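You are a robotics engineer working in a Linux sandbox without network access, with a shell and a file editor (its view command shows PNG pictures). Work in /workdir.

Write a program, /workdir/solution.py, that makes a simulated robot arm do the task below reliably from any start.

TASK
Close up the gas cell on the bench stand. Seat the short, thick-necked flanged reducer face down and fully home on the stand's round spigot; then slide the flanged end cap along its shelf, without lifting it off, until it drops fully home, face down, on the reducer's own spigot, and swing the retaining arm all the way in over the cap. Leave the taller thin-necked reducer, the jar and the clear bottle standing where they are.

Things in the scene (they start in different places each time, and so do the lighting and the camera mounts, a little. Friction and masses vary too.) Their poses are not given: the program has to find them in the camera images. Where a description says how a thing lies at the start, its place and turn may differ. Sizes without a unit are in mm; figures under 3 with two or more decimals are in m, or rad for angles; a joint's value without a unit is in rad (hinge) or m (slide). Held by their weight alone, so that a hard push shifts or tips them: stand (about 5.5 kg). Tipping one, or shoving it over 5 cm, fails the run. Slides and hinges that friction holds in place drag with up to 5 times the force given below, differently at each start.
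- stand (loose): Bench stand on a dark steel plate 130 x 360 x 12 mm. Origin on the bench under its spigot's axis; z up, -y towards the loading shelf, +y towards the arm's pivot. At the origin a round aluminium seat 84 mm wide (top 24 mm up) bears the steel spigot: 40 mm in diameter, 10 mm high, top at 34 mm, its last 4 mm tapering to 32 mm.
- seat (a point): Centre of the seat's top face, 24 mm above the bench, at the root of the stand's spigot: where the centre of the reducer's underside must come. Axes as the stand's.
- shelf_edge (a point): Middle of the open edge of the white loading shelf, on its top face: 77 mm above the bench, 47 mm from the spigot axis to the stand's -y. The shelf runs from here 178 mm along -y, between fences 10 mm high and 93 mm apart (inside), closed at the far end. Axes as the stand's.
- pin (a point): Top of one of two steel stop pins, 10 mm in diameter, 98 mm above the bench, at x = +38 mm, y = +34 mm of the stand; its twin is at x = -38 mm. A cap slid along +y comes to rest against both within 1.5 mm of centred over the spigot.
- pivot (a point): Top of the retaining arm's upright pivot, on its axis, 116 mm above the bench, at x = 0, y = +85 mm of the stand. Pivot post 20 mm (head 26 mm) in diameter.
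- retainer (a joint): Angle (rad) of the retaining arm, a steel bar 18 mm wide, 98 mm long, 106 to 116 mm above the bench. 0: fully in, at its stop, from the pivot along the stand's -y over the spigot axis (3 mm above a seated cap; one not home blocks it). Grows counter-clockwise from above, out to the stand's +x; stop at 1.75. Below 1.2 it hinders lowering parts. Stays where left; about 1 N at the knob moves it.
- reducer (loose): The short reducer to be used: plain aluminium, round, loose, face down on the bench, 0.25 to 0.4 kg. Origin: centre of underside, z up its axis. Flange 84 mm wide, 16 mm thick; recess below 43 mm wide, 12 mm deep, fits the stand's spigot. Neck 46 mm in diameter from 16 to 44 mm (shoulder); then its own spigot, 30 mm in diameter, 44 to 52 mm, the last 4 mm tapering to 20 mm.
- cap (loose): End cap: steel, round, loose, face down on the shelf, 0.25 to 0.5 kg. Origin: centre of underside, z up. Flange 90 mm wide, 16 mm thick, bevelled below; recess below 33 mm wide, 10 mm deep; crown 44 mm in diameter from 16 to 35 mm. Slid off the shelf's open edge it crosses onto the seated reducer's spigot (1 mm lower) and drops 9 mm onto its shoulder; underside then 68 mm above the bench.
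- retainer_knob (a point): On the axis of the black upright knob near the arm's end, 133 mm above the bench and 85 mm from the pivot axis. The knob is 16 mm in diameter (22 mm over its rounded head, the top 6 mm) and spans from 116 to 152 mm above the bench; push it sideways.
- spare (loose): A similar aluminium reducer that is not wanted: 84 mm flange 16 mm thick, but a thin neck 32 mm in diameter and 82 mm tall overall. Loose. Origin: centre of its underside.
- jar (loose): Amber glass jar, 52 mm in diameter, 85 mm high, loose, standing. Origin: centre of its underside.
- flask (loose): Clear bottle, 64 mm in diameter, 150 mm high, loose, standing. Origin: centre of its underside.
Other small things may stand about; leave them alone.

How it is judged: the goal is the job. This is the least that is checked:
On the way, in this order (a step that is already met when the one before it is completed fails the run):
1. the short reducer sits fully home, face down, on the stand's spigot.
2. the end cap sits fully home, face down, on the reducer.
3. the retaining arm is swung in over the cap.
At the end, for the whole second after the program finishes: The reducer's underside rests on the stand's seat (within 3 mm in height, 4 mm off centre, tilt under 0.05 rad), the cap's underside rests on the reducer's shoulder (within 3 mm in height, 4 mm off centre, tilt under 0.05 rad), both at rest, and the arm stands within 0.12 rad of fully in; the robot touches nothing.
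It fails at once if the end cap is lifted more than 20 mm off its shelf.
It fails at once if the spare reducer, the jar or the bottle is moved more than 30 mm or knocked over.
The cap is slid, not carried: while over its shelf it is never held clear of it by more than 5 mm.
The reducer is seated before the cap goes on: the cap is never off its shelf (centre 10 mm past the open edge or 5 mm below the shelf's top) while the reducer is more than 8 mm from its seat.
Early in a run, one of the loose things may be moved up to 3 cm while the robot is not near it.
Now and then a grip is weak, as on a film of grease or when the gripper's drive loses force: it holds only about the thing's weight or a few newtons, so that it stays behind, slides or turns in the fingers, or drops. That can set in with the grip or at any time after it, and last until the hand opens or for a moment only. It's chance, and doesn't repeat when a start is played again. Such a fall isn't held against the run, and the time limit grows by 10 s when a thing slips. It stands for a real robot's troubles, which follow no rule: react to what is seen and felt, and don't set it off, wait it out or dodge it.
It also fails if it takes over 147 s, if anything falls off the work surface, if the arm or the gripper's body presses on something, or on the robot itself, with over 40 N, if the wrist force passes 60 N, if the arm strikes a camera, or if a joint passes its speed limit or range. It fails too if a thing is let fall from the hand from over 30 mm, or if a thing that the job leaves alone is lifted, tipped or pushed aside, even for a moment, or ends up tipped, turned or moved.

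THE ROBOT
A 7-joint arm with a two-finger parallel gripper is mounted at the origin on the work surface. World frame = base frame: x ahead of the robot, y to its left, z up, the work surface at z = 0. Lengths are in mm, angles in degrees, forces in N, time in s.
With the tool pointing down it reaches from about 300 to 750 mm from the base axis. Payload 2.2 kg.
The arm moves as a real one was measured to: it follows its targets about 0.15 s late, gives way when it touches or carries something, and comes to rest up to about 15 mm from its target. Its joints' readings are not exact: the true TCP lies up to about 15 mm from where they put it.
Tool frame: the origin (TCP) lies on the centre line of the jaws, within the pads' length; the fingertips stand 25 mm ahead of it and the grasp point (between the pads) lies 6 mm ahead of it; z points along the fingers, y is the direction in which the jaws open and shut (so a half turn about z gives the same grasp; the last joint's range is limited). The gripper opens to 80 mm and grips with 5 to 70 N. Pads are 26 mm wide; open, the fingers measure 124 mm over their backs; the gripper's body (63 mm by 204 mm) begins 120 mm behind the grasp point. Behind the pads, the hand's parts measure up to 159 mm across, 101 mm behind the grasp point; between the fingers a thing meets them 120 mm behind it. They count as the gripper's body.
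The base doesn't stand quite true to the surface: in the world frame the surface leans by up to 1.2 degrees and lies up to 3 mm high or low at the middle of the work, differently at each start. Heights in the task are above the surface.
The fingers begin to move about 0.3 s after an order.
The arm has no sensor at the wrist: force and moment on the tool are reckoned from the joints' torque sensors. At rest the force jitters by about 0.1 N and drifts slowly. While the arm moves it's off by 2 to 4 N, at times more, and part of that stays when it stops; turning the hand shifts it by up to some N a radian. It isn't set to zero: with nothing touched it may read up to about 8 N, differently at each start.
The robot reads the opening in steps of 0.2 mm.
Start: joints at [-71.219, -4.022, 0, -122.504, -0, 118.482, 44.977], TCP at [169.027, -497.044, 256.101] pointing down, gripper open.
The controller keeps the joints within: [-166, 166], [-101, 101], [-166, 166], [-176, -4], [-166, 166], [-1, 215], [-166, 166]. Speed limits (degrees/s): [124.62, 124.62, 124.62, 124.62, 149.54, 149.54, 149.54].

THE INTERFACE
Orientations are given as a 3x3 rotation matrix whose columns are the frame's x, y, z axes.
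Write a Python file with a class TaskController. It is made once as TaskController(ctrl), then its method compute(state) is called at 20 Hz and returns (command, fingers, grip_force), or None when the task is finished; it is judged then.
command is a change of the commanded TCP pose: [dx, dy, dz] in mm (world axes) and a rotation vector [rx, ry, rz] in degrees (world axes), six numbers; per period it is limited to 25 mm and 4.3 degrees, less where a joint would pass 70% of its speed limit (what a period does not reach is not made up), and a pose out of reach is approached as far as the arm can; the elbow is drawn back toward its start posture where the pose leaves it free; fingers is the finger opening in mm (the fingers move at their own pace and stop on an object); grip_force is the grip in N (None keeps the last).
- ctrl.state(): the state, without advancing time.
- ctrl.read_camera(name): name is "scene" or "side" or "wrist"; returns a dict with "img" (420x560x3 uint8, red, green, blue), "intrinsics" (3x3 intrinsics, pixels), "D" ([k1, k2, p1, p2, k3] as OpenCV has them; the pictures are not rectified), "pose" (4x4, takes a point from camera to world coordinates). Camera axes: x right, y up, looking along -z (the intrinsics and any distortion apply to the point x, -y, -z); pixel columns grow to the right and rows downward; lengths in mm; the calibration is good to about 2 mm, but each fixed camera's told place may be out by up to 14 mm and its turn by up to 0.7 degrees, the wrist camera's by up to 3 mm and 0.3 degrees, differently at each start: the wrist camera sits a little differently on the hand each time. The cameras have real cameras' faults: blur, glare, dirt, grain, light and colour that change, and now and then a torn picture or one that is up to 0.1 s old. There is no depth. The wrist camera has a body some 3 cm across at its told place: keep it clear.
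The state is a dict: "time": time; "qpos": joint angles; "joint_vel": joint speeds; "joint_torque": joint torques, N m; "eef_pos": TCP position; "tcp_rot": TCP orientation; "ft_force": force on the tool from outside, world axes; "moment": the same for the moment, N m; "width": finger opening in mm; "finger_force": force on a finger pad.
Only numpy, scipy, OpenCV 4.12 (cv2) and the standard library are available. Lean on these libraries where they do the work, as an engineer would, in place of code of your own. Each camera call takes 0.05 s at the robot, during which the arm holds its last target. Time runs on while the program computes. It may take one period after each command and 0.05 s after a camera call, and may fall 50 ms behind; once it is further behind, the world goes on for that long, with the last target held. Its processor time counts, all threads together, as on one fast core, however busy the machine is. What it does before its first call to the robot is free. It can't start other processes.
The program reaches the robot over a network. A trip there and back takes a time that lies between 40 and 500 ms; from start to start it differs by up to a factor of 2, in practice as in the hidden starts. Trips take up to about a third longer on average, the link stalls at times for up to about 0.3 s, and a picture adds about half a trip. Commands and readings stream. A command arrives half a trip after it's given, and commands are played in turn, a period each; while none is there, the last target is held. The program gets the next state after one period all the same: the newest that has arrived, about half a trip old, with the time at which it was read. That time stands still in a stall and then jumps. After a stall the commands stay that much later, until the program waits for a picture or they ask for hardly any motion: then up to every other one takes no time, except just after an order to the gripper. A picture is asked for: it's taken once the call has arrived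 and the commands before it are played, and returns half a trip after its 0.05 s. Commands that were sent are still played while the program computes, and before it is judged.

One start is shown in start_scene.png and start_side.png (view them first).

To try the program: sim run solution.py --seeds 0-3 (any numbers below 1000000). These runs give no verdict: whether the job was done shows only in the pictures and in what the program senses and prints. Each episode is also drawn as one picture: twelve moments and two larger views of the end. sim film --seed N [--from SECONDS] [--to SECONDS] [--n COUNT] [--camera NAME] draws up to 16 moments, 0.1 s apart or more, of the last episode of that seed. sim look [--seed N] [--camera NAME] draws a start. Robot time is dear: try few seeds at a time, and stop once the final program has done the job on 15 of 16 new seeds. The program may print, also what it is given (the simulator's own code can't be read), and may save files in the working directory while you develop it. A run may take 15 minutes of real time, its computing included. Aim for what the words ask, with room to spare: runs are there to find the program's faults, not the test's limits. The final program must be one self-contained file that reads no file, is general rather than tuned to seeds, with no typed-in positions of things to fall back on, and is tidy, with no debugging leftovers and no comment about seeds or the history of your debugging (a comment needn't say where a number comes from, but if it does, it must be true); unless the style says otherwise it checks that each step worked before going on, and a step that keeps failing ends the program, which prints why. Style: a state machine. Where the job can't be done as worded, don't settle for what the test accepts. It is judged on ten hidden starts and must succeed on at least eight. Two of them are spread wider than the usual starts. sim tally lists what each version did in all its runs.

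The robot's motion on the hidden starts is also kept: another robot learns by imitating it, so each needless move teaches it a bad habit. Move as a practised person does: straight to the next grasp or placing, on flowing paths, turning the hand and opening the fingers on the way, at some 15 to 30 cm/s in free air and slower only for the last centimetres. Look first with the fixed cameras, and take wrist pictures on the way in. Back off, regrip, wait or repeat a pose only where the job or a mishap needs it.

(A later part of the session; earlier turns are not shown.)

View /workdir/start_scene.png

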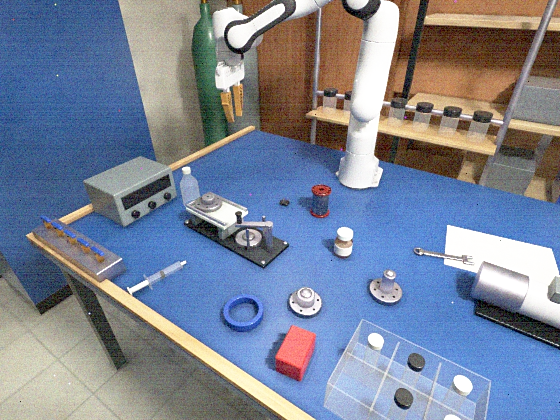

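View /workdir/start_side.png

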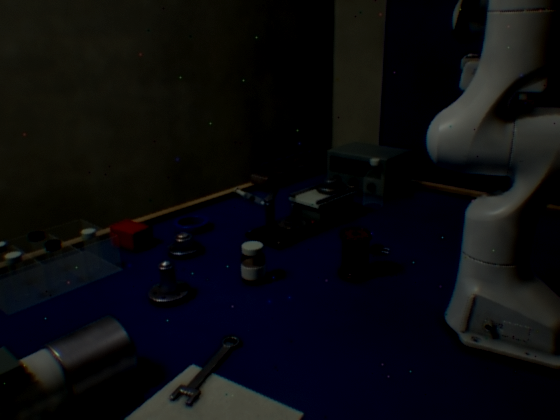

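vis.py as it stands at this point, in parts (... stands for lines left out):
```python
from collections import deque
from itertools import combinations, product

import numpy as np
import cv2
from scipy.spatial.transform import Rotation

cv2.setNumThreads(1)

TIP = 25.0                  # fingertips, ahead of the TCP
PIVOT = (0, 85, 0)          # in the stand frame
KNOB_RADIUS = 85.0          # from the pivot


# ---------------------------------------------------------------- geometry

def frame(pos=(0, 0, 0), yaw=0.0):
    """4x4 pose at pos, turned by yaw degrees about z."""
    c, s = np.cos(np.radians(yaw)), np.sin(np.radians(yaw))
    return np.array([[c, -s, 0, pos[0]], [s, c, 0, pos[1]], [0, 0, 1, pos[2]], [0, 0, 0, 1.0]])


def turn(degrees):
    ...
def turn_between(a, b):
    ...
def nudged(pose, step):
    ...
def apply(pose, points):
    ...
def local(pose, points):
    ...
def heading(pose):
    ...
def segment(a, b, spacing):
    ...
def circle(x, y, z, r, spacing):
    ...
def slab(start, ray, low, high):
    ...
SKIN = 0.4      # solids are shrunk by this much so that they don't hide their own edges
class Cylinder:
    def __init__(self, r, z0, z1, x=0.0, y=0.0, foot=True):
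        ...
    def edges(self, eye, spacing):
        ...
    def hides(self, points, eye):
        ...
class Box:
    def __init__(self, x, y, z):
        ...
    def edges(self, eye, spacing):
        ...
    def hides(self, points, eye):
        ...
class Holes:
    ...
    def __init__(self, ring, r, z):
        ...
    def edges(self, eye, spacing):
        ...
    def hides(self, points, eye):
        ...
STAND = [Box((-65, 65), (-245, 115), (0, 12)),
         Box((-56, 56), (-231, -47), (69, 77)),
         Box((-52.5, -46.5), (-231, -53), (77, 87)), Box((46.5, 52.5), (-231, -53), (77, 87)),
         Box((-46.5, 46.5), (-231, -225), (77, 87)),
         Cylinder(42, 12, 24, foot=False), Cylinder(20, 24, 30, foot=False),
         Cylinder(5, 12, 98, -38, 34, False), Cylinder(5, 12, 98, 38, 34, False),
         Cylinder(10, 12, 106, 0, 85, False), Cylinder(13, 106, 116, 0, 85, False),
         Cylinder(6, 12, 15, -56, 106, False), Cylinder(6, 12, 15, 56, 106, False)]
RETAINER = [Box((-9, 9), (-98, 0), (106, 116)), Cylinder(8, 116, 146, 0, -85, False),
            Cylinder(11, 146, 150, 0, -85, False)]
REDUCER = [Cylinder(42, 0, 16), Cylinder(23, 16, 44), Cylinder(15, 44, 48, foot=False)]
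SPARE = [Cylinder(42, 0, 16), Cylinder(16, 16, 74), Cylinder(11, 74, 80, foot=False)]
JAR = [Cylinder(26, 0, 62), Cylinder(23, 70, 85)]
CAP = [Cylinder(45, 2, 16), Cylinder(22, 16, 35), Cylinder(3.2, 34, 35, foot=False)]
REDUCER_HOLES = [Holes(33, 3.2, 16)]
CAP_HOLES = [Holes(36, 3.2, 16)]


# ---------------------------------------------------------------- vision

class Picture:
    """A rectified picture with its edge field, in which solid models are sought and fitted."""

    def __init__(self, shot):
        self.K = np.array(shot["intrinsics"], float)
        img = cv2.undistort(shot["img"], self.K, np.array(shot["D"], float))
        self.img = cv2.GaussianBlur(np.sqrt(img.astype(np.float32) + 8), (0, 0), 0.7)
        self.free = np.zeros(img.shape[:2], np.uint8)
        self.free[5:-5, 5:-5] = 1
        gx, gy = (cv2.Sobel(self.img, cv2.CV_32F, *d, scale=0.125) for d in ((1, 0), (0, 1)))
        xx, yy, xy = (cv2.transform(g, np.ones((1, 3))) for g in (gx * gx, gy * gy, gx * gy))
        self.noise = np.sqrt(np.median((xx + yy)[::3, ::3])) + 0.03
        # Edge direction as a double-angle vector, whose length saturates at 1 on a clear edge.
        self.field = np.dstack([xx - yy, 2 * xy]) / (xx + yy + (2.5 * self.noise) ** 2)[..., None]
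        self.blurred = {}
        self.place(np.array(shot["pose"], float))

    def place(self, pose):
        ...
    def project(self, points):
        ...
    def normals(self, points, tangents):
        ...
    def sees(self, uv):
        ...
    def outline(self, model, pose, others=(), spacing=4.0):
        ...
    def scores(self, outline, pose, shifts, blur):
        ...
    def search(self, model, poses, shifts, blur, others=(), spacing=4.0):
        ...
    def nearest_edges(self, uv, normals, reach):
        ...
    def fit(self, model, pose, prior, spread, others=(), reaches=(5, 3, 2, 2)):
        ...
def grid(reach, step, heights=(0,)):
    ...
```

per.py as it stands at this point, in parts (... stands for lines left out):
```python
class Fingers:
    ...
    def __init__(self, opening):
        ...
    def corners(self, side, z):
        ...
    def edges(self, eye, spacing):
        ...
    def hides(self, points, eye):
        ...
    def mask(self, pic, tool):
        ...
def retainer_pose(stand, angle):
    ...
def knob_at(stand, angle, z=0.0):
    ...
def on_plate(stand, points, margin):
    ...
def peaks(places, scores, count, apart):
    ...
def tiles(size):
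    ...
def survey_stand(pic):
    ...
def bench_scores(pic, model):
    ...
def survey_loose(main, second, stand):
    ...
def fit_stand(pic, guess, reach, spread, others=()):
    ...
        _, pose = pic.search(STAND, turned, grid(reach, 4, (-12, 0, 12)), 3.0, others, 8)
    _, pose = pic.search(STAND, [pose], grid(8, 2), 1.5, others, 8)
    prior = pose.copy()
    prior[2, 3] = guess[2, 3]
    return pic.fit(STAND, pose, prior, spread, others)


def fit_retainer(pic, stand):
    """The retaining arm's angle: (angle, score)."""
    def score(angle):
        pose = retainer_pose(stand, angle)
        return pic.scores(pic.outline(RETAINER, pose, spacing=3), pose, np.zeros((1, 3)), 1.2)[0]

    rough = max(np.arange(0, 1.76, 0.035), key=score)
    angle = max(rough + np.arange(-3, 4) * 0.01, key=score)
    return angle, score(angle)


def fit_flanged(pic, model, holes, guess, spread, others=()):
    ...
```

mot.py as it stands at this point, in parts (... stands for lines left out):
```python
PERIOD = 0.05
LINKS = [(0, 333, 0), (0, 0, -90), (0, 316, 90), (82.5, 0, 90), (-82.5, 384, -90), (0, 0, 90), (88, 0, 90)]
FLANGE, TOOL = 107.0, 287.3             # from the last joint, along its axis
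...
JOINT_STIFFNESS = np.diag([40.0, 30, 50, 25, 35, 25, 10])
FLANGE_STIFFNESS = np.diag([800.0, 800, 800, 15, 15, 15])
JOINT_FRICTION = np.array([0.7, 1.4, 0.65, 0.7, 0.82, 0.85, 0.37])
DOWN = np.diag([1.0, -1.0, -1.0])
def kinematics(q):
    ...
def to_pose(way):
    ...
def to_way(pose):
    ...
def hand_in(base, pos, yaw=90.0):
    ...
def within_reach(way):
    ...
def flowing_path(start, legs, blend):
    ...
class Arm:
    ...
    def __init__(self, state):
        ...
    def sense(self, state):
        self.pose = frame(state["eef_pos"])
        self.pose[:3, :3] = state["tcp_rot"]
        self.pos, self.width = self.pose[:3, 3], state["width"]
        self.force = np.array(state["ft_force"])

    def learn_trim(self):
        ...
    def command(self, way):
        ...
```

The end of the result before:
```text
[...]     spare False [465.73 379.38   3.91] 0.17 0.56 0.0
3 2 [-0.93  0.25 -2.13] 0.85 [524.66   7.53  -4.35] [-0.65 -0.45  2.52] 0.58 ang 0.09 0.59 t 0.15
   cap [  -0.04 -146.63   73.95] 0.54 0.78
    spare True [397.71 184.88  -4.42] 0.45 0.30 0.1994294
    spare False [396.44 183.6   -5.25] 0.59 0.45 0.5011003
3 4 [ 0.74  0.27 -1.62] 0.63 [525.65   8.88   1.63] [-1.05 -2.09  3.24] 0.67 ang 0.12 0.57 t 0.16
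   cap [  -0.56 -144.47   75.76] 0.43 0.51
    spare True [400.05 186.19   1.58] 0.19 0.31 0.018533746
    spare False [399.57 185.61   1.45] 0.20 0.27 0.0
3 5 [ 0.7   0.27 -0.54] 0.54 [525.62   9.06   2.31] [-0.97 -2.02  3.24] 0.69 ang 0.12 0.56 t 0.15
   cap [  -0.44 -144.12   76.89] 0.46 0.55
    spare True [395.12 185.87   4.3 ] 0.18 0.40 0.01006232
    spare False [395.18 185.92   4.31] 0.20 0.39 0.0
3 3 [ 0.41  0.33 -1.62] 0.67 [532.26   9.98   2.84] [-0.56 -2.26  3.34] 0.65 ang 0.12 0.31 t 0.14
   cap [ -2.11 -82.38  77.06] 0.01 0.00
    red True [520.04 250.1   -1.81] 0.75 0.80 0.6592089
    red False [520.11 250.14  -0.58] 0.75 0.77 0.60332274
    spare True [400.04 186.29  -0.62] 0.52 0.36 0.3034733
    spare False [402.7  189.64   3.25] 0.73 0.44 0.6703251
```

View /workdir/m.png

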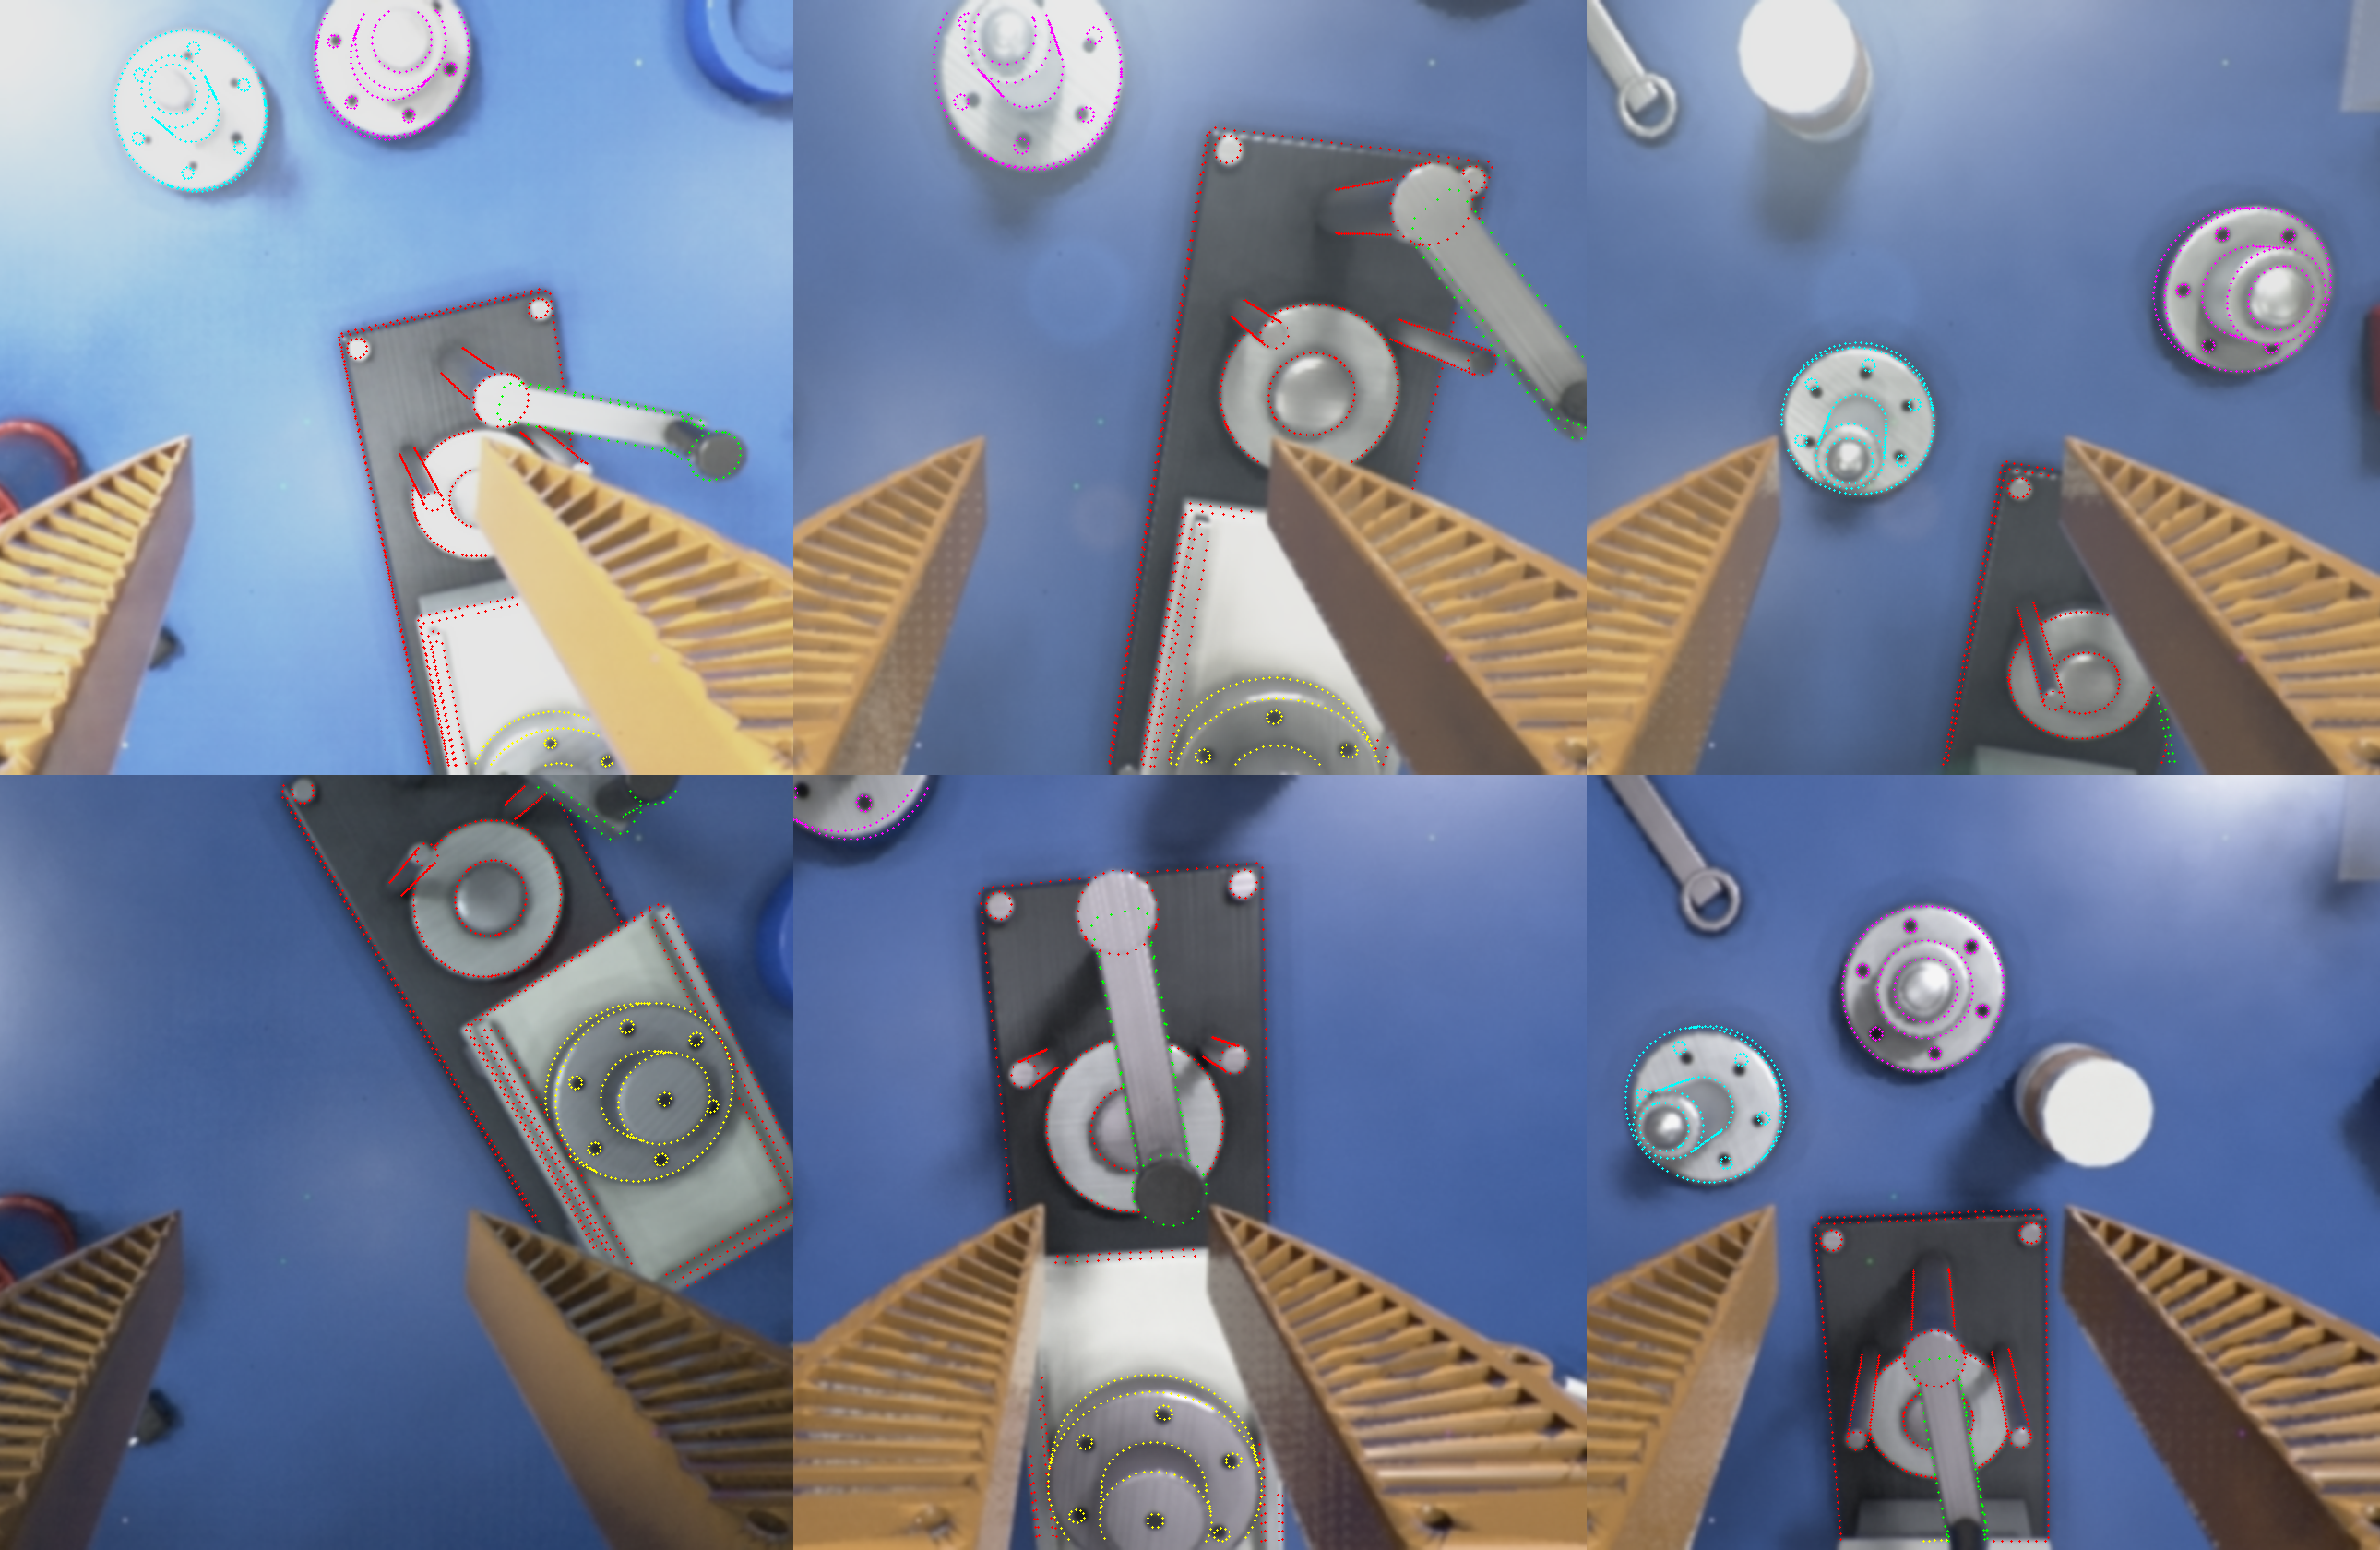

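```bash
cd /workdir; python3 - <<'E'
s=open('vis.py').read()
s=s.replace('''    def __init__(self, shot):
        self.K''','''    def __init__(self, shot, colours=np.eye(3)):
        self.K''').replace("cv2.GaussianBlur(np.sqrt(img.astype(np.float32) + 8), (0, 0), 0.7)","cv2.GaussianBlur(cv2.transform(np.sqrt(img.astype(np.float32) + 8), colours), (0, 0), 0.7)")
s=s.replace("CAP_HOLES = [Holes(36, 3.2, 16)]","SPARE_HOLES = [Holes(29.5, 3.2, 16)]\nCAP_HOLES = [Holes(35.5, 3.2, 16)]")
open('vis.py','w').write(s)
E
cat > head.py <<'E'
"""Close up the gas cell: seat the reducer, slide the cap onto it and swing the retaining arm in.

The fixed cameras give rough places. On the way in to each move a wrist picture gives the exact
ones, by fitting solid models of the parts to the picture's edges. The job itself is a state
machine (TaskController); each state is a generator that yields one command per period and
returns the next state. Lengths are in mm and angles in degrees, but the retainer's angle in rad.
"""
E
cat > task.py <<'E'


# ---------------------------------------------------------------- the job

FAST, BRISK, SLOW = 260.0, 160.0, 55.0      # mm/s
SEAT_Z, SHELF_Z, CAP_HOME_Z = 24.0, 77.0, 68.0
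CLEAR_Z = 200.0             # TCP height at which the fingertips pass over everything
GRASP_Z = 48.0              # TCP above the reducer's underside: fingertips 7 mm over its flange
HOVER_Z = 112.0             # the carried reducer's underside, just over the stop pins
PUSH_Z = 124.0              # TCP height for pushing the cap's crown
KNOB_Z = 153.0              # TCP height with the knob between the fingers
OPEN, GRASP_OPENING, KNOB_OPENING, PUSH_OPENING = 80.0, 70.0, 40.0, 16.0
NECK = 46.0
GRIP_FORCE, REDUCER_WEIGHT = 45.0, 3.2
KNOB_PLAY = (KNOB_OPENING - 22) / 2 / KNOB_RADIUS       # the hand leads the knob by this angle
ARM_OUT, ARM_CLEAR, ARM_IN = 1.55, 1.28, 0.06
GOOD_FIT = 0.3
TRIES = 4


class Failure(Exception):
    pass


def tilt_between(a, b):
    return np.degrees(np.arccos(np.clip(a[:3, 2] @ b[:3, 2], -1, 1)))


def distance_to_segment(point, a, b):
    u = np.clip((point - a) @ (b - a) / ((b - a) @ (b - a) + 1e-9), 0, 1)
    return np.linalg.norm(a + u * (b - a) - point)


def hand_clearance(tcp, yaw, obstacles):
    """Least gap between the open hand and upright cylinders given as (centre, radius, top)."""
    gaps = []
    for centre, radius, top in obstacles:
        height = top - (tcp[2] - TIP) + 8
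        if height > 0:
            half = (14, GRASP_OPENING / 2 + 6 + 0.41 * height) if height < 115 else (32, 80 if height < 139 else 102)
            beyond = np.abs(local(frame(tcp, yaw), centre)[:2]) - half
            gaps.append(np.linalg.norm(np.maximum(beyond, 0)) + min(beyond.max(), 0) - radius)
    return min(gaps, default=np.inf)


def usable_yaw(pos, yaw):
    """The nearest hand yaw at pos that keeps the last joint well inside its range."""
    bearing = np.degrees(np.arctan2(pos[1], pos[0]))
    return np.clip(yaw, bearing - 100, bearing + 190)


class TaskController:
    def __init__(self, ctrl):
        self.ctrl = ctrl
        self.arm = None
        self.opening = OPEN
        self.mount = None               # correction of the wrist camera's told place, tool frame
        self.stand = self.angle = None  # the stand's pose and the retainer's angle
        self.reducer = self.cap = None  # their poses, as last seen
        self.in_hand = None             # the reducer's pose in the tool frame
        self.candidates = []            # places at which to look for the reducer
        self.spare = self.jar = None
        self.setbacks = Counter()
        self.machine = self.run()

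    def compute(self, state):
        self.arm = self.arm or Arm(state)
        self.arm.sense(state)
        command = next(self.machine, None)
        return None if command is None else (command, self.opening, GRIP_FORCE)

    def run(self):
        state = self.survey
        try:
            while state:
                state = yield from state()
            print("Done: the reducer is seated, the cap is home and the retaining arm is in.")
        except Failure as reason:
            print(f"Stopped in {state.__name__}: {reason}.")

    def setback(self, what):
        """Note that a step didn't work; give up once that has happened too often."""
        self.setbacks[what] += 1
        if self.setbacks[what] >= TRIES:
            raise Failure(f"{what}, {TRIES} times")
        print(f"Trying again: {what}.")

    # ---- moving and looking

    def move(self, *legs, blend=0.6, stop=None):
        """Follow the legs; returns False if stop() cut the move short."""
        for way in flowing_path(self.arm.way, legs, blend):
            if stop and stop():
                return False
            yield self.arm.command(way)
        return True

    def hold(self, seconds, until=None):
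        for _ in range(round(seconds / PERIOD)):
            if until and until():
                return
            yield self.arm.command(self.arm.way)

    def come_to_rest(self, arrived=None):
        """Hold until the late readings show that the hand has stopped."""
        seen = deque(maxlen=4)

        def done():
            if not seen or self.arm.time > seen[-1][0]:
                seen.append((self.arm.time, self.arm.pos))
            return (arrived and arrived()) or (len(seen) == 4 and np.linalg.norm(seen[0][1] - seen[-1][1]) < 0.5)

        yield from self.hold(1.5, done)

    def above(self, z):
        """Waypoint straight over the present one, at height z in the stand's frame at least."""
        rise = max(z - local(self.stand, self.arm.way[:3])[2], 0)
        return self.arm.way + np.r_[rise * self.stand[:3, 2], 0, 0, 0]

    def look(self):
        """A wrist picture with the fingers masked out, and the tool's pose when it was taken."""
        yield from self.hold(0.2)
        shot = self.ctrl.read_camera("wrist")
        self.arm.sense(self.ctrl.state())
        tool, fingers = shot["pose"] @ np.linalg.inv(WRIST_CAMERA), Fingers(self.arm.width)
        if self.mount is None:
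            self.mount = calibrate_mount(shot, tool, fingers)
        pic = Picture(shot)
        pic.place(tool @ (np.eye(4) if self.mount is None else self.mount) @ WRIST_CAMERA)
        fingers.mask(pic, tool)
        return pic, tool

    def update_stand(self, pic, others=()):
        """Fit the stand afresh; False if it can't be made out."""
        others = [(RETAINER, retainer_pose(self.stand, self.angle)), *others]
        for reach in (8, 45):
            pose, quality = fit_stand(pic, self.stand, reach, (6, 6, 4, 0.4, 0.4, 2), others)
            if quality > GOOD_FIT:
                self.stand = pose
                return True
        return False

    # ---- states

    def survey(self):
        """Rough places of everything, from the fixed cameras."""
        yield from ()
        pics = [Picture(self.ctrl.read_camera(name)) for name in ("scene", "side")]
        for pic in pics:
            score, self.stand = survey_stand(pic)
            if score > 0.27:
                self.candidates, self.spare, self.jar = survey_loose(*pics, self.stand)
                return self.inspect_stand
        self.setback("the fixed cameras don't show the stand")
        return self.survey

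    def inspect_stand(self):
        """The stand's exact pose and the retainer's angle, on the way to the reducer."""
        self.opening = OPEN
        yield from self.move((hand_in(self.stand, (10, 0, 235)), FAST), blend=0.8)
        pic, _ = yield from self.look()
        pose, quality = fit_stand(pic, self.stand, 72, (10, 10, 10, 1, 1, 3))
        self.angle, score = fit_retainer(pic, pose)
        if quality > GOOD_FIT:
            self.stand = pose
        if quality < GOOD_FIT or score < 0.2:
            self.setback("the wrist camera doesn't show the stand and its arm")
            return self.inspect_stand if quality > GOOD_FIT / 2 else self.survey
        return self.find_reducer if self.angle > ARM_CLEAR else self.swing_out

    def knob_way(self, angle, z=KNOB_Z):
        """Hand pose that straddles the knob, the jaws roughly along its path."""
        way = hand_in(self.stand, local(self.stand, knob_at(self.stand, angle, z)), 98 + 0.55 * np.degrees(angle))
        way[5] = usable_yaw(way, way[5])
        return way

    def hand_angle(self):
        x, y, _ = local(self.stand, self.arm.pos) - PIVOT
        return np.arctan2(x, -y)

    def swing(self, goal, reached):
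        """Come down around the knob and take it to the angle goal, until reached() holds."""
        self.opening = KNOB_OPENING
        end = goal + np.sign(goal - self.angle) * (KNOB_PLAY + 0.05)
        arc = [(self.knob_way(a), 110) for a in np.linspace(self.angle, end, 12)[1:]]
        yield from self.move((self.knob_way(self.angle, CLEAR_Z), BRISK), (self.knob_way(self.angle), 90), *arc,
                             blend=0.5)
        yield from self.come_to_rest(reached)
        for _ in range(2):              # a stiff hinge holds the soft arm back
            if reached():
                break
            end += np.sign(goal - self.angle) * 0.08
            yield from self.move((self.knob_way(end), SLOW), blend=0.3)
            yield from self.hold(0.8, reached)
        return reached()

    def swing_out(self):
        """Swing the retaining arm out of the reducer's way."""
        done = yield from self.swing(ARM_OUT, lambda: self.hand_angle() - KNOB_PLAY > ARM_CLEAR + 0.1)
        self.angle = ARM_OUT if done else self.hand_angle() - KNOB_PLAY
        self.exit = [(self.knob_way(self.angle + KNOB_PLAY / 2, CLEAR_Z), BRISK)]
        if done:
            return self.find_reducer
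        yield from self.move(*self.leave())
        self.setback("the retaining arm didn't swing out")
        return self.inspect_stand

    exit = ()

    def leave(self):
        """The legs that take the hand clear of the last job, to be flown into the next move."""
        legs, self.exit = self.exit, ()
        return legs

    def grasp_yaw(self, place):
        """The hand's yaw at the reducer: as it will be at the seat, unless something is in the way."""
        obstacles = [(self.spare, 16, 82), (self.jar, 26, 85), (knob_at(self.stand, self.angle), 11, 152)]
        obstacles += [(apply(retainer_pose(self.stand, self.angle), (0, -d, 0)), 13, 116) for d in (0, 30, 60, 90)]
        obstacles += [(apply(self.stand, (x, 34, 0)), 5, 98) for x in (-38, 38)]
        obstacles += [(apply(self.stand, (x, y, 0)), 12, 87) for x in (-45, 0, 45) for y in range(-220, -50, 20)]
        tcp, best = place + (0, 0, GRASP_Z - self.stand[2, 3]), heading(self.stand) + 90
        return max(usable_yaw(place, best + np.arange(-90, 91, 5)),
                   key=lambda yaw: min(hand_clearance(tcp, yaw, obstacles), 25) - 0.1 * abs(yaw - best))

    def find_reducer(self):
        """Fly over the reducer's likely place; make sure it is the short one and fix its pose."""
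        self.opening = GRASP_OPENING
        place = np.r_[self.candidates[0][:2], self.stand[2, 3]]
        view = frame(place, self.grasp_yaw(place))
        yield from self.move(*self.leave(), (hand_in(view, (-15, 0, CLEAR_Z), 0), FAST))
        pic, _ = yield from self.look()
        guess = self.stand.copy()
        guess[:3, 3] = place
        self.reducer = find_reducer(pic, guess, self.stand, self.angle)
        if self.reducer is None:
            self.setback("the short reducer isn't in the wrist camera's view")
            if self.setbacks["the short reducer isn't in the wrist camera's view"] > 1:
                pics = [Picture(self.ctrl.read_camera(name)) for name in ("scene", "side")]
                fresh = survey_loose(*pics, self.stand)[0]
                self.candidates = [p for p in fresh if np.linalg.norm(p[:2] - place[:2]) > 60] or fresh
            return self.find_reducer
        shift = self.reducer[:3, 3] - place
        self.spare = find_neighbour(pic, SPARE, self.spare + shift)
        self.jar = find_neighbour(pic, JAR, self.jar + shift)
        self.candidates = [self.reducer[:3, 3]]
        return self.grasp_reducer

    def grasp_reducer(self):
        """Take the reducer by its neck."""
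        yaw = self.grasp_yaw(self.reducer[:3, 3]) - heading(self.reducer)
        over, near, at = (hand_in(self.reducer, (0, 0, GRASP_Z + rise), yaw) for rise in (100, 18, 0))
        yield from self.move((over, FAST), (near, 200), (at, SLOW), blend=0.5)
        self.opening = NECK - 16
        widths = deque(maxlen=5)

        def closed():
            widths.append(self.arm.width)
            return widths[0] < GRASP_OPENING - 8 and np.ptp(widths) < 0.6

        yield from self.hold(2.5, closed)
        if not self.holding():
            return self.let_go("the fingers didn't close on the reducer's neck")
        self.in_hand = np.linalg.inv(self.arm.pose) @ self.reducer
        self.in_hand[1, 3] = 0          # the jaws have centred it
        self.arm.load = REDUCER_WEIGHT
        return self.carry_reducer

    def holding(self):
        return abs(self.arm.width - NECK) < 5

    def let_go(self, why):
        """Open the hand and look for the reducer again."""
        self.setback(why)
        self.opening, self.arm.load = GRASP_OPENING, 0.0
        self.exit = [(self.above(CLEAR_Z), BRISK)]
        return self.release_and_find

    def release_and_find(self):
        yield from self.hold(1.5, lambda: self.arm.width > NECK + 6)
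        return self.find_reducer

    def seat_way(self, z, x=0.0, y=0.0):
        """Hand pose that puts the held reducer's underside at (x, y, z) of the stand, square to it."""
        spin = heading(to_pose(np.r_[0, 0, 0, 0, 0, 90]) @ self.in_hand)
        return to_way(self.stand @ frame((x, y, z), spin) @ np.linalg.inv(self.in_hand))

    def held_at(self):
        """Where the held reducer's underside is, in the stand's frame."""
        return local(self.stand, apply(self.arm.pose, self.in_hand[:3, 3]))

    def carry_reducer(self):
        """Lift the reducer over whatever lies on the way and bring it over the seat."""
        start, seat = self.reducer[:2, 3], self.stand[:2, 3]
        past_knob = distance_to_segment(knob_at(self.stand, self.angle)[:2], start, seat) < 80
        height = 172 if past_knob else 138
        dropped_at = deque([self.arm.pos], 6)

        def lost():
            dropped_at.append(self.arm.pos)
            return not self.holding()

        yield from self.move((self.above(height + GRASP_Z), 200), (self.seat_way(height), FAST),
                             (self.seat_way(HOVER_Z), 110), stop=lost)
        if not self.holding():
            self.candidates = [dropped_at[0]]
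            return self.let_go("the reducer slipped out of the hand")
        return self.aim_reducer

    def aim_reducer(self):
        """See the reducer in the hand and the stop pins in one picture."""
        pic, tool = yield from self.look()
        if not self.holding():
            self.candidates = [self.arm.pos]
            return self.let_go("the reducer slipped out of the hand")
        held, quality = fit_held(pic, tool, self.in_hand)
        if quality < GOOD_FIT or not self.update_stand(pic, [(REDUCER, held)]):
            self.setback("the held reducer or the stand can't be made out")
            return self.aim_reducer
        self.in_hand = np.linalg.inv(tool) @ held
        self.angle, _ = fit_retainer(pic, self.stand)
        return self.seat_reducer

    def seat_reducer(self):
        """Lower the reducer between pins and shelf, and press it lightly onto its seat."""
        rest = self.arm.force[2]

        def blocked():
            return self.arm.force[2] - rest > 14 or not self.holding()

        def home():
            return self.held_at()[2] < SEAT_Z + 3

        entry = max(HOVER_Z - 5, self.held_at()[2] - 5)
        yield from self.move((self.seat_way(entry), 25), (self.seat_way(SEAT_Z - 6), SLOW), blend=0.4, stop=blocked)
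        yield from self.come_to_rest(blocked)
        if self.holding() and not home() and self.held_at()[2] < SEAT_Z + 14:
            ring = np.radians(np.arange(0, 361, 45))    # on top of the spigot: feel around for it
            yield from self.move(*[(self.seat_way(SEAT_Z - 1, 6 * np.cos(t), 6 * np.sin(t)), 18) for t in ring],
                                 (self.seat_way(SEAT_Z - 4), 18), blend=0.3, stop=home)
            yield from self.come_to_rest(home)
        if self.holding() and not home():
            self.setback("the reducer didn't go home")
            yield from self.move((self.seat_way(HOVER_Z), 90))
            return self.aim_reducer
        return self.release_reducer

    def release_reducer(self):
        self.opening, self.arm.load = GRASP_OPENING, 0.0
        x, y, _ = self.held_at()
        yield from self.move((self.seat_way(SEAT_Z, x, y), SLOW), blend=0.3)
        yield from self.hold(1.5, lambda: self.arm.width > NECK + 5)
        self.exit = [(self.above(165), BRISK)]
        return self.check_reducer

    def check_reducer(self):
        """On the way to the cap: is the reducer home, and where is the cap?"""
        self.opening = GRASP_OPENING
        yield from self.move(*self.leave(), (hand_in(self.stand, (0, -85, 175)), BRISK))
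        pic, _ = yield from self.look()
        seated = self.stand @ frame((0, 0, SEAT_Z))
        if not self.update_stand(pic, [(REDUCER, seated)]):
            self.setback("the stand can't be made out")
            return self.check_reducer
        self.reducer, quality = fit_on_axis(pic, REDUCER, REDUCER_HOLES, self.stand, SEAT_Z)
        if quality < GOOD_FIT or not is_home(self.reducer, self.stand, SEAT_Z):
            self.candidates = [self.stand[:3, 3]]
            return self.let_go("the reducer isn't home on the stand")
        self.cap, quality = fit_on_shelf(pic, self.stand)
        if quality < GOOD_FIT:
            self.setback("the cap can't be made out on its shelf")
            return self.check_reducer
        return self.slide_cap

    def slide_cap(self):
        """Push the cap's crown along the shelf with both fingers, up to the stop pins."""
        self.opening = PUSH_OPENING
        behind = 12.5 + np.sqrt(22 ** 2 - (PUSH_OPENING / 2) ** 2)      # TCP behind the cap's axis
        start = local(self.stand, self.cap[:3, 3])[1] - behind - 12

        def at(y, z=PUSH_Z):
            return hand_in(self.stand, (0, y, z))

        def arrived():
            return local(self.stand, self.arm.pos)[1] > -behind - 1

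        yield from self.move(*self.leave(), (at(start, 165), 200), (at(start), 110), (at(start + 16), SLOW),
                             (at(-behind - 35), 100), (at(-behind + 9), 40), blend=0.5)
        yield from self.come_to_rest()
        if not arrived():
            yield from self.move((at(-behind + 17), 30), blend=0.3)
            yield from self.hold(0.8, arrived)
        self.exit = [(at(-behind - 7), SLOW), (at(-behind - 7, 165), BRISK)]
        return self.check_cap

    def check_cap(self):
        """On the way to the knob: is the cap home, and where is the retaining arm?"""
        yield from self.move(*self.leave(), (hand_in(self.stand, (20, -20, CLEAR_Z + 10)), BRISK), blend=0.5)
        pic, _ = yield from self.look()
        if not self.update_stand(pic, [(CAP, self.stand @ frame((0, 0, CAP_HOME_Z)))]):
            self.setback("the stand can't be made out")
            return self.check_cap
        self.cap, quality = fit_on_axis(pic, CAP, CAP_HOLES, self.stand, CAP_HOME_Z)
        if quality > GOOD_FIT and is_home(self.cap, self.stand, CAP_HOME_Z):
            self.angle, _ = fit_retainer(pic, self.stand)
            return self.swing_in
        self.setback("the cap isn't home on the reducer")
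        if quality < GOOD_FIT:
            self.cap, quality = fit_on_shelf(pic, self.stand)
        return self.slide_cap if quality > GOOD_FIT else self.check_cap

    def swing_in(self):
        """Swing the retaining arm in to its stop."""
        yield from self.swing(-0.03, lambda: self.hand_angle() + KNOB_PLAY < 0.02)
        free = max(self.hand_angle(), -KNOB_PLAY) + KNOB_PLAY / 3
        self.exit = [(self.knob_way(free), SLOW), (self.knob_way(free, CLEAR_Z + 10), BRISK)]
        return self.check_arm

    def check_arm(self):
        """With the hand clear: is the retaining arm in?"""
        yield from self.move(*self.leave(), blend=0.5)
        pic, _ = yield from self.look()
        self.angle = 0.0
        if not self.update_stand(pic, [(CAP, self.cap)]):
            self.setback("the stand can't be made out")
            return self.check_arm
        self.angle, score = fit_retainer(pic, self.stand)
        if score > 0.2 and self.angle < ARM_IN:
            return None
        self.setback("the retaining arm isn't fully in")
        return self.swing_in if score > 0.2 else self.check_cap
E
cat >> per.py <<'E'


def calibrate_mount(shot, tool, fingers):
    """Shift (tool frame) of the wrist camera that puts the fingers where they are seen, or None."""
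    pic = Picture(shot, colours=np.array([[1.0, 0, -1]] * 3))       # orange against blue or grey
    _, seen = pic.search([fingers], [tool], grid(4, 0.5), 1.0)
    seen, quality = pic.fit([fingers], seen, tool, (3, 3, 1.5, 0.02, 0.02, 0.02), reaches=(4, 3, 2))
    return frame(-local(tool, seen[:3, 3])) if quality > 0.5 else None


def find_reducer(pic, guess, stand, angle):
    """The short reducer's pose near the guess, told from the spare by neck and bolt ring; or None."""
    others = [(STAND, stand), (RETAINER, retainer_pose(stand, angle))]
    shifts = grid(130, 3.5)
    scores = pic.scores(pic.outline(REDUCER, guess, spacing=7), guess, shifts, 1.8)
    for score, shift in peaks(shifts, scores, 3, 45):
        _, rough = pic.search(REDUCER, [frame(shift) @ guess], grid(4, 1), 1.0)
        pose, quality = fit_flanged(pic, REDUCER, REDUCER_HOLES, rough, (6, 6, 3, 0.5, 0.5), others)
        short, tall = (max(pic.scores(pic.outline(model[1:] + holes, pose, others), pose, grid(1, 1), 1.0))
                       for model, holes in ((REDUCER, REDUCER_HOLES), (SPARE, SPARE_HOLES)))
        if quality > 0.4 and short > max(tall + 0.08, 0.2):
            return pose
    return None


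def find_neighbour(pic, model, guess):
    """A better place for the spare or the jar if the picture shows it, else the guess."""
    score, pose = pic.search(model, [frame(guess)], grid(40, 2.5), 1.5, spacing=6)
    return pose[:3, 3] if score > 0.3 else guess


def fit_held(pic, tool, in_hand):
    """The pose of the reducer between the fingers, where it may have slid: (pose, quality)."""
    shifts = np.array(list(product(np.arange(-8, 9), (-1, 0, 1), range(-6, 19, 3)))) @ tool[:3, :3].T
    _, rough = pic.search(REDUCER, [tool @ in_hand], shifts, 1.5)
    return fit_flanged(pic, REDUCER, REDUCER_HOLES, rough, (4, 4, 4, 1, 1))


def fit_on_axis(pic, model, holes, stand, z):
    """Pose of a part that should be on the spigot's axis at height z: (pose, quality)."""
    _, rough = pic.search(model, [stand @ frame((0, 0, z))], grid(9, 1.5, (0, 5, 10)), 1.2)
    return fit_flanged(pic, model, holes, rough, (5, 5, 5, 2, 2))


def fit_on_shelf(pic, stand):
    """Pose of the cap, anywhere between the shelf's far end and the spigot: (pose, quality)."""
    poses = [stand @ frame((0, y, SHELF_Z)) for y in (-160, -115, -70, -25)]
    _, rough = pic.search(CAP, poses, np.outer(np.arange(-24, 24.1, 1.5), stand[:3, 1]), 1.5)
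    return fit_flanged(pic, CAP, CAP_HOLES, rough, (3, 3, 2, 0.5, 0.5))


def is_home(part, stand, z):
    x, y, height = local(stand, part[:3, 3])
    return np.hypot(x, y) < 4 and height < z + 4.5 and tilt_between(part, stand) < 4
E
sed -i 's/from collections import deque/from collections import Counter, deque/' vis.py
sed -i 's/self.pos, self.width = self.pose\[:3, 3\], state\["width"\]/self.time, self.pos, self.width = state["time"], self.pose[:3, 3], state["width"]/' mot.py
python3 - <<'E'
import pickle,numpy as np
from vis import *
d=pickle.load(open('data/p1.pkl','rb'))[0][5];st=d['state']
tool=frame(st['eef_pos']);tool[:3,:3]=st['tcp_rot'];W=np.linalg.inv(tool)@d['pose'];print(W,Rotation.from_matrix(W[:3,:3]).as_rotvec(degrees=True))
E
cat > hook.py <<'E'

import pickle, os
_TC = TaskController
class _Ctrl:
    def __init__(s,c,o): s.c,s.o=c,o
    def state(s): return s.c.state()
    def read_camera(s,n):
        d=s.c.read_camera(n); e=dict(d); e.update(name=n,state=s.c.state(),st=s.o.cur,stand=s.o.stand,angle=s.o.angle,in_hand=s.o.in_hand,mount=s.o.mount,cands=s.o.candidates); s.o.pics.append(e); return d
np.set_printoptions(precision=1,suppress=True,linewidth=200)
def _wrap(name,fmt):
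    f=globals()[name]
    def g(*a,**k):
        r=f(*a,**k); print('    ',name,fmt(r,a)); return r
    globals()[name]=g
def _rel(p,s): return f"{local(s,p[:3,3])} tilt {tilt_between(p,s):.1f}"
_wrap('fit_stand',lambda r,a:f"{r[0][:3,3]} {turn_between(np.eye(3),r[0][:3,:3])} q {r[1]:.2f}")
_wrap('fit_retainer',lambda r,a:"%.2f q %.2f"%r)
_wrap('calibrate_mount',lambda r,a:None if r is None else r[:3,3])
_wrap('find_reducer',lambda r,a:None if r is None else (r[:3,3],r[:3,3]-a[1][:3,3]))
_wrap('fit_held',lambda r,a:f"{local(a[1],r[0][:3,3])} was {a[2][:3,3]} axis {57.3*(a[1][:3,:3].T@r[0][:3,2])[:2]} q {r[1]:.2f}")
_wrap('fit_on_axis',lambda r,a:_rel(r[0],a[3])+" q %.2f"%r[1])
_wrap('fit_on_shelf',lambda r,a:_rel(r[0],a[1])+" q %.2f"%r[1])
class TaskController(_TC):
    def __init__(s,ctrl):
        s.pics=[];s.log=[];s.cur=None
        super().__init__(_Ctrl(ctrl,s))
    def run(s):
        state=s.survey
        try:
            while state:
                s.cur=state.__name__
                print('%.1f'%s.arm.time,s.cur,'' if s.stand is None else local(s.stand,s.arm.pos),s.arm.width,s.held_at() if s.cur=='release_reducer' else '')
                s.save()
                state=yield from state()
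            print('DONE')
        except Failure as r: print('FAIL',s.cur,r)
        s.save(True)
    def save(s,full=False):
        if s.pics and (full or s.setbacks):
            k=int(abs(s.pics[0]['pose'][0,3])*1000)%100000
            if full: print('file',k)
            pickle.dump((s.pics,s.log),open(f'data/r{k}.pkl','wb'))
    def compute(s,st):
        r=super().compute(st)
        s.log.append((st,s.arm.way.copy(),s.cur,s.stand,s.arm.sent.copy(),s.opening))
        return r
E
```

```text
[[-1.72467939e-03  9.71810199e-01  2.35758270e-01  6.86275340e+01]
 [ 9.99998305e-01  1.82790283e-03 -2.19284534e-04 -9.89017968e+00]
 [-6.44046156e-04  2.35757493e-01 -9.71811705e-01 -1.60176606e+02]
 [ 0.00000000e+00  0.00000000e+00  0.00000000e+00  1.00000000e+00]] [119.92181032 120.13806655  14.32500583]
```

```bash
cd /workdir; python3 - <<'E'
s=open('vis.py').read()
s=s.replace("KNOB_RADIUS = 85.0          # from the pivot","""KNOB_RADIUS = 85.0          # from the pivot
WRIST_CAMERA = np.array([[-0.001725, 0.971810, 0.235758, 68.63],        # its told pose, tool frame
                         [0.999998, 0.001828, -0.000219, -9.89],
                         [-0.000644, 0.235757, -0.971812, -160.18],
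                         [0, 0, 0, 1]])""")
open('vis.py','w').write(s)
E
cat > mk.sh <<'E'
cat head.py vis.py per.py mot.py task.py > solution.py; cat solution.py hook.py > dev.py
E
sh mk.sh; sim run dev.py --seeds 0-1
```

```text
seed 0: ran (38.54 s, 0.86 s of it while the program computed)
  peaks (forces smoothed over 0.04 s; joint_speed as a share of its limit): {'wrist_N': 14.23, 'joint_speed': 0.59}
  printed:
    0.0 survey  80.52 
    0.0 inspect_stand [-306.4 -417.7  255.4] 80.52 
         calibrate_mount [ 1.1 -0.8  0.6]
         fit_stand [ 563.7 -147.     8.4] [-1.  -0.9 -8.3] q 0.68
         fit_retainer 1.16 q 0.66
    5.4 swing_out [ -8.1   1.7 225.6] 80.025 
    7.8 find_reducer [ 81.7  78.5 152.1] 40.095 
         find_reducer (array([606.9, 118.4,   9. ]), array([ 35.4, -18.1,   0.6]))
    10.4 grasp_reducer [-30.  261.6 203.6] 69.96 
    13.2 carry_reducer [  2.7 267.5  52. ] 42.9 
    15.6 aim_reducer [  0.6  20.9 183.9] 42.9 
         fit_held [ 4.  -0.  45.9] was [ 1.2  0.  47.1] axis [-0.6 -0.1] q 0.60
         fit_stand [ 563.6 -144.1    5.8] [-0.8 -0.8 -8. ] q 0.76
         fit_retainer 1.53 q 0.63
    16.5 seat_reducer [  0.6  -4.7 159.1] 42.9 
    19.4 release_reducer [-1.  -2.8 70.9] 42.9 [-1.1  0.7 24.9]
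    20.3 check_reducer [-1.6 -2.8 70.6] 52.14 
         fit_stand [ 560.3 -145.5    6.4] [-1.1 -0.8 -8.1] q 0.58
         fit_on_axis [-0.2 -1.6 22.3] tilt 0.4 q 0.81
         fit_on_shelf [   0.6 -158.9   74.6] tilt 0.1 q 0.61
    22.9 slide_cap [  2.4 -85.5 173.3] 69.96 
    28.8 check_cap [  0.8 -33.3 125.8] 16.005 
         fit_stand [ 563.1 -146.7    6. ] [-1.  -0.9 -8.1] q 0.65
         fit_on_axis [ 0.1 -0.6 64.9] tilt 0.9 q 0.77
         fit_retainer 1.52 q 0.63
    31.3 swing_in [ 14.4 -18.3 212.4] 16.005 
    35.0 check_arm [-10.2  -2.1 151.6] 40.095 
         fit_stand [ 563.8 -145.8    6. ] [-1.  -0.8 -8. ] q 0.75
         fit_retainer 0.00 q 0.56
    DONE
    file 68256
seed 1: ran (73.52 s, 1.23 s of it while the program computed)
  peaks (forces smoothed over 0.04 s; joint_speed as a share of its limit): {'wrist_N': 14.59, 'joint_speed': 0.54}
  printed:
    0.0 survey  80.52 
    0.0 inspect_stand [-580.2 -468.   255.4] 80.52 
         calibrate_mount [0.7 2.2 0.8]
         fit_stand [645.8  58.7   2.9] [-1.3 -0.4 11.3] q 0.60
         fit_retainer 0.43 q 0.50
    6.5 swing_out [ 17.3   8.1 230.3] 80.025 
    9.2 find_reducer [ 81.5  79.8 153. ] 40.095 
         find_reducer (array([587.6, 277.9,   1.7]), array([ 23.1, -16.1,  -1.2]))
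    12.2 grasp_reducer [-36.9 225.3 204.1] 69.96 
    15.1 carry_reducer [-16.  224.9  51.2] 42.9 
    17.5 aim_reducer [ -4.7  37.3 183.8] 42.9 
         fit_held [ 4.   0.2 47.7] was [ 1.5  0.  47.1] axis [ 0.4 -0.3] q 0.61
         fit_stand [643.5  61.2   2.1] [-1.4 -0.3 11.7] q 0.63
         fit_retainer 1.52 q 0.55
    18.5 seat_reducer [  1.4  -7.2 157. ] 42.9 
    21.4 release_reducer [-1.5 -4.4 69.8] 42.9 [-1.7 -0.2 22.1]
    22.4 check_reducer [-1.6 -4.8 70. ] 52.14 
         fit_stand [641.   59.1   2.5] [-1.5 -0.2 11.6] q 0.47
         fit_on_axis [-0.2 -1.7 19.9] tilt 0.7 q 0.66
         fit_on_shelf [  -0.4 -122.    75.2] tilt 0.1 q 0.55
    25.1 slide_cap [  1.9 -82.4 174.1] 69.96 
    29.6 check_cap [ -1.6 -31.4 122.3] 16.005 
         fit_stand [644.1  58.8   2.5] [-1.4 -0.3 11.5] q 0.64
         fit_on_axis [-2.  -4.8 68. ] tilt 0.1 q 0.45
    Trying again: the cap isn't home on the reducer.
    32.0 slide_cap [ 16.1 -19.3 209.2] 16.005 
    35.5 check_cap [  0.3 -31.6 124.1] 16.005 
         fit_stand [644.1  58.6   2.4] [-1.5 -0.3 11.5] q 0.65
         fit_on_axis [-2.4 -3.3 67.9] tilt 0.4 q 0.44
    Trying again: the cap isn't home on the reducer.
    37.8 slide_cap [ 18.9 -20.3 208.9] 16.005 
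    41.3 check_cap [  0.2 -31.3 123.7] 16.005 
         fit_stand [644.2  58.6   2.2] [-1.5 -0.3 11.5] q 0.63
         fit_on_axis [-2.4 -3.1 68.6] tilt 0.5 q 0.43
         fit_retainer 1.52 q 0.61
    43.8 swing_in [ 19.  -20.5 209.4] 16.005 
    49.9 check_arm [ -7.2   1.4 149.7] 40.095 
         fit_stand [636.4  63.1   1.5] [-1.5 -0.3 11.7] q 0.25
         fit_stand [626.2  56.5   1.8] [-1.4 -0.1 16.1] q 0.55
         fit_retainer 0.22 q 0.54
    Trying again: the retaining arm isn't fully in.
    52.2 swing_in [ 11.4  -1.2 212.5] 39.93 
    56.6 check_arm [ -7.    4.6 149.4] 40.095 
         fit_stand [618.8  48.6   1.8] [-1.4 -0.1 16.5] q 0.26
         fit_stand [608.5  50.6  -0.6] [-1.3  0.  20.6] q 0.51
         fit_retainer 0.21 q 0.55
    Trying again: the retaining arm isn't fully in.
    59.0 swing_in [ 12.4   0.6 213.8] 39.93 
    63.1 check_arm [ -7.    4.9 149.8] 40.095 
         fit_stand [599.8  41.8   1.7] [-1.3  0.  21.4] q 0.28
         fit_stand [591.5  42.4  -4.1] [-1.4 -0.2 23.8] q 0.41
         fit_retainer 0.24 q 0.55
    Trying again: the retaining arm isn't fully in.
    65.5 swing_in [ 13.5   0.8 215.8] 39.93 
    69.6 check_arm [ -7.1   5.  150.2] 40.095 
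         fit_stand [583.   32.9  -4.2] [-1.4 -0.1 24.3] q 0.25
         fit_stand [575.8  34.1  -1. ] [-1.5  0.1 29.2] q 0.52
         fit_retainer 0.22 q 0.55
    FAIL check_arm the retaining arm isn't fully in, 4 times
    file 84944
seed 0 drawn, picture: /workdir/pics/film_24_0.png
seed 1 drawn, picture: /workdir/pics/film_24_1.png
2 run
```

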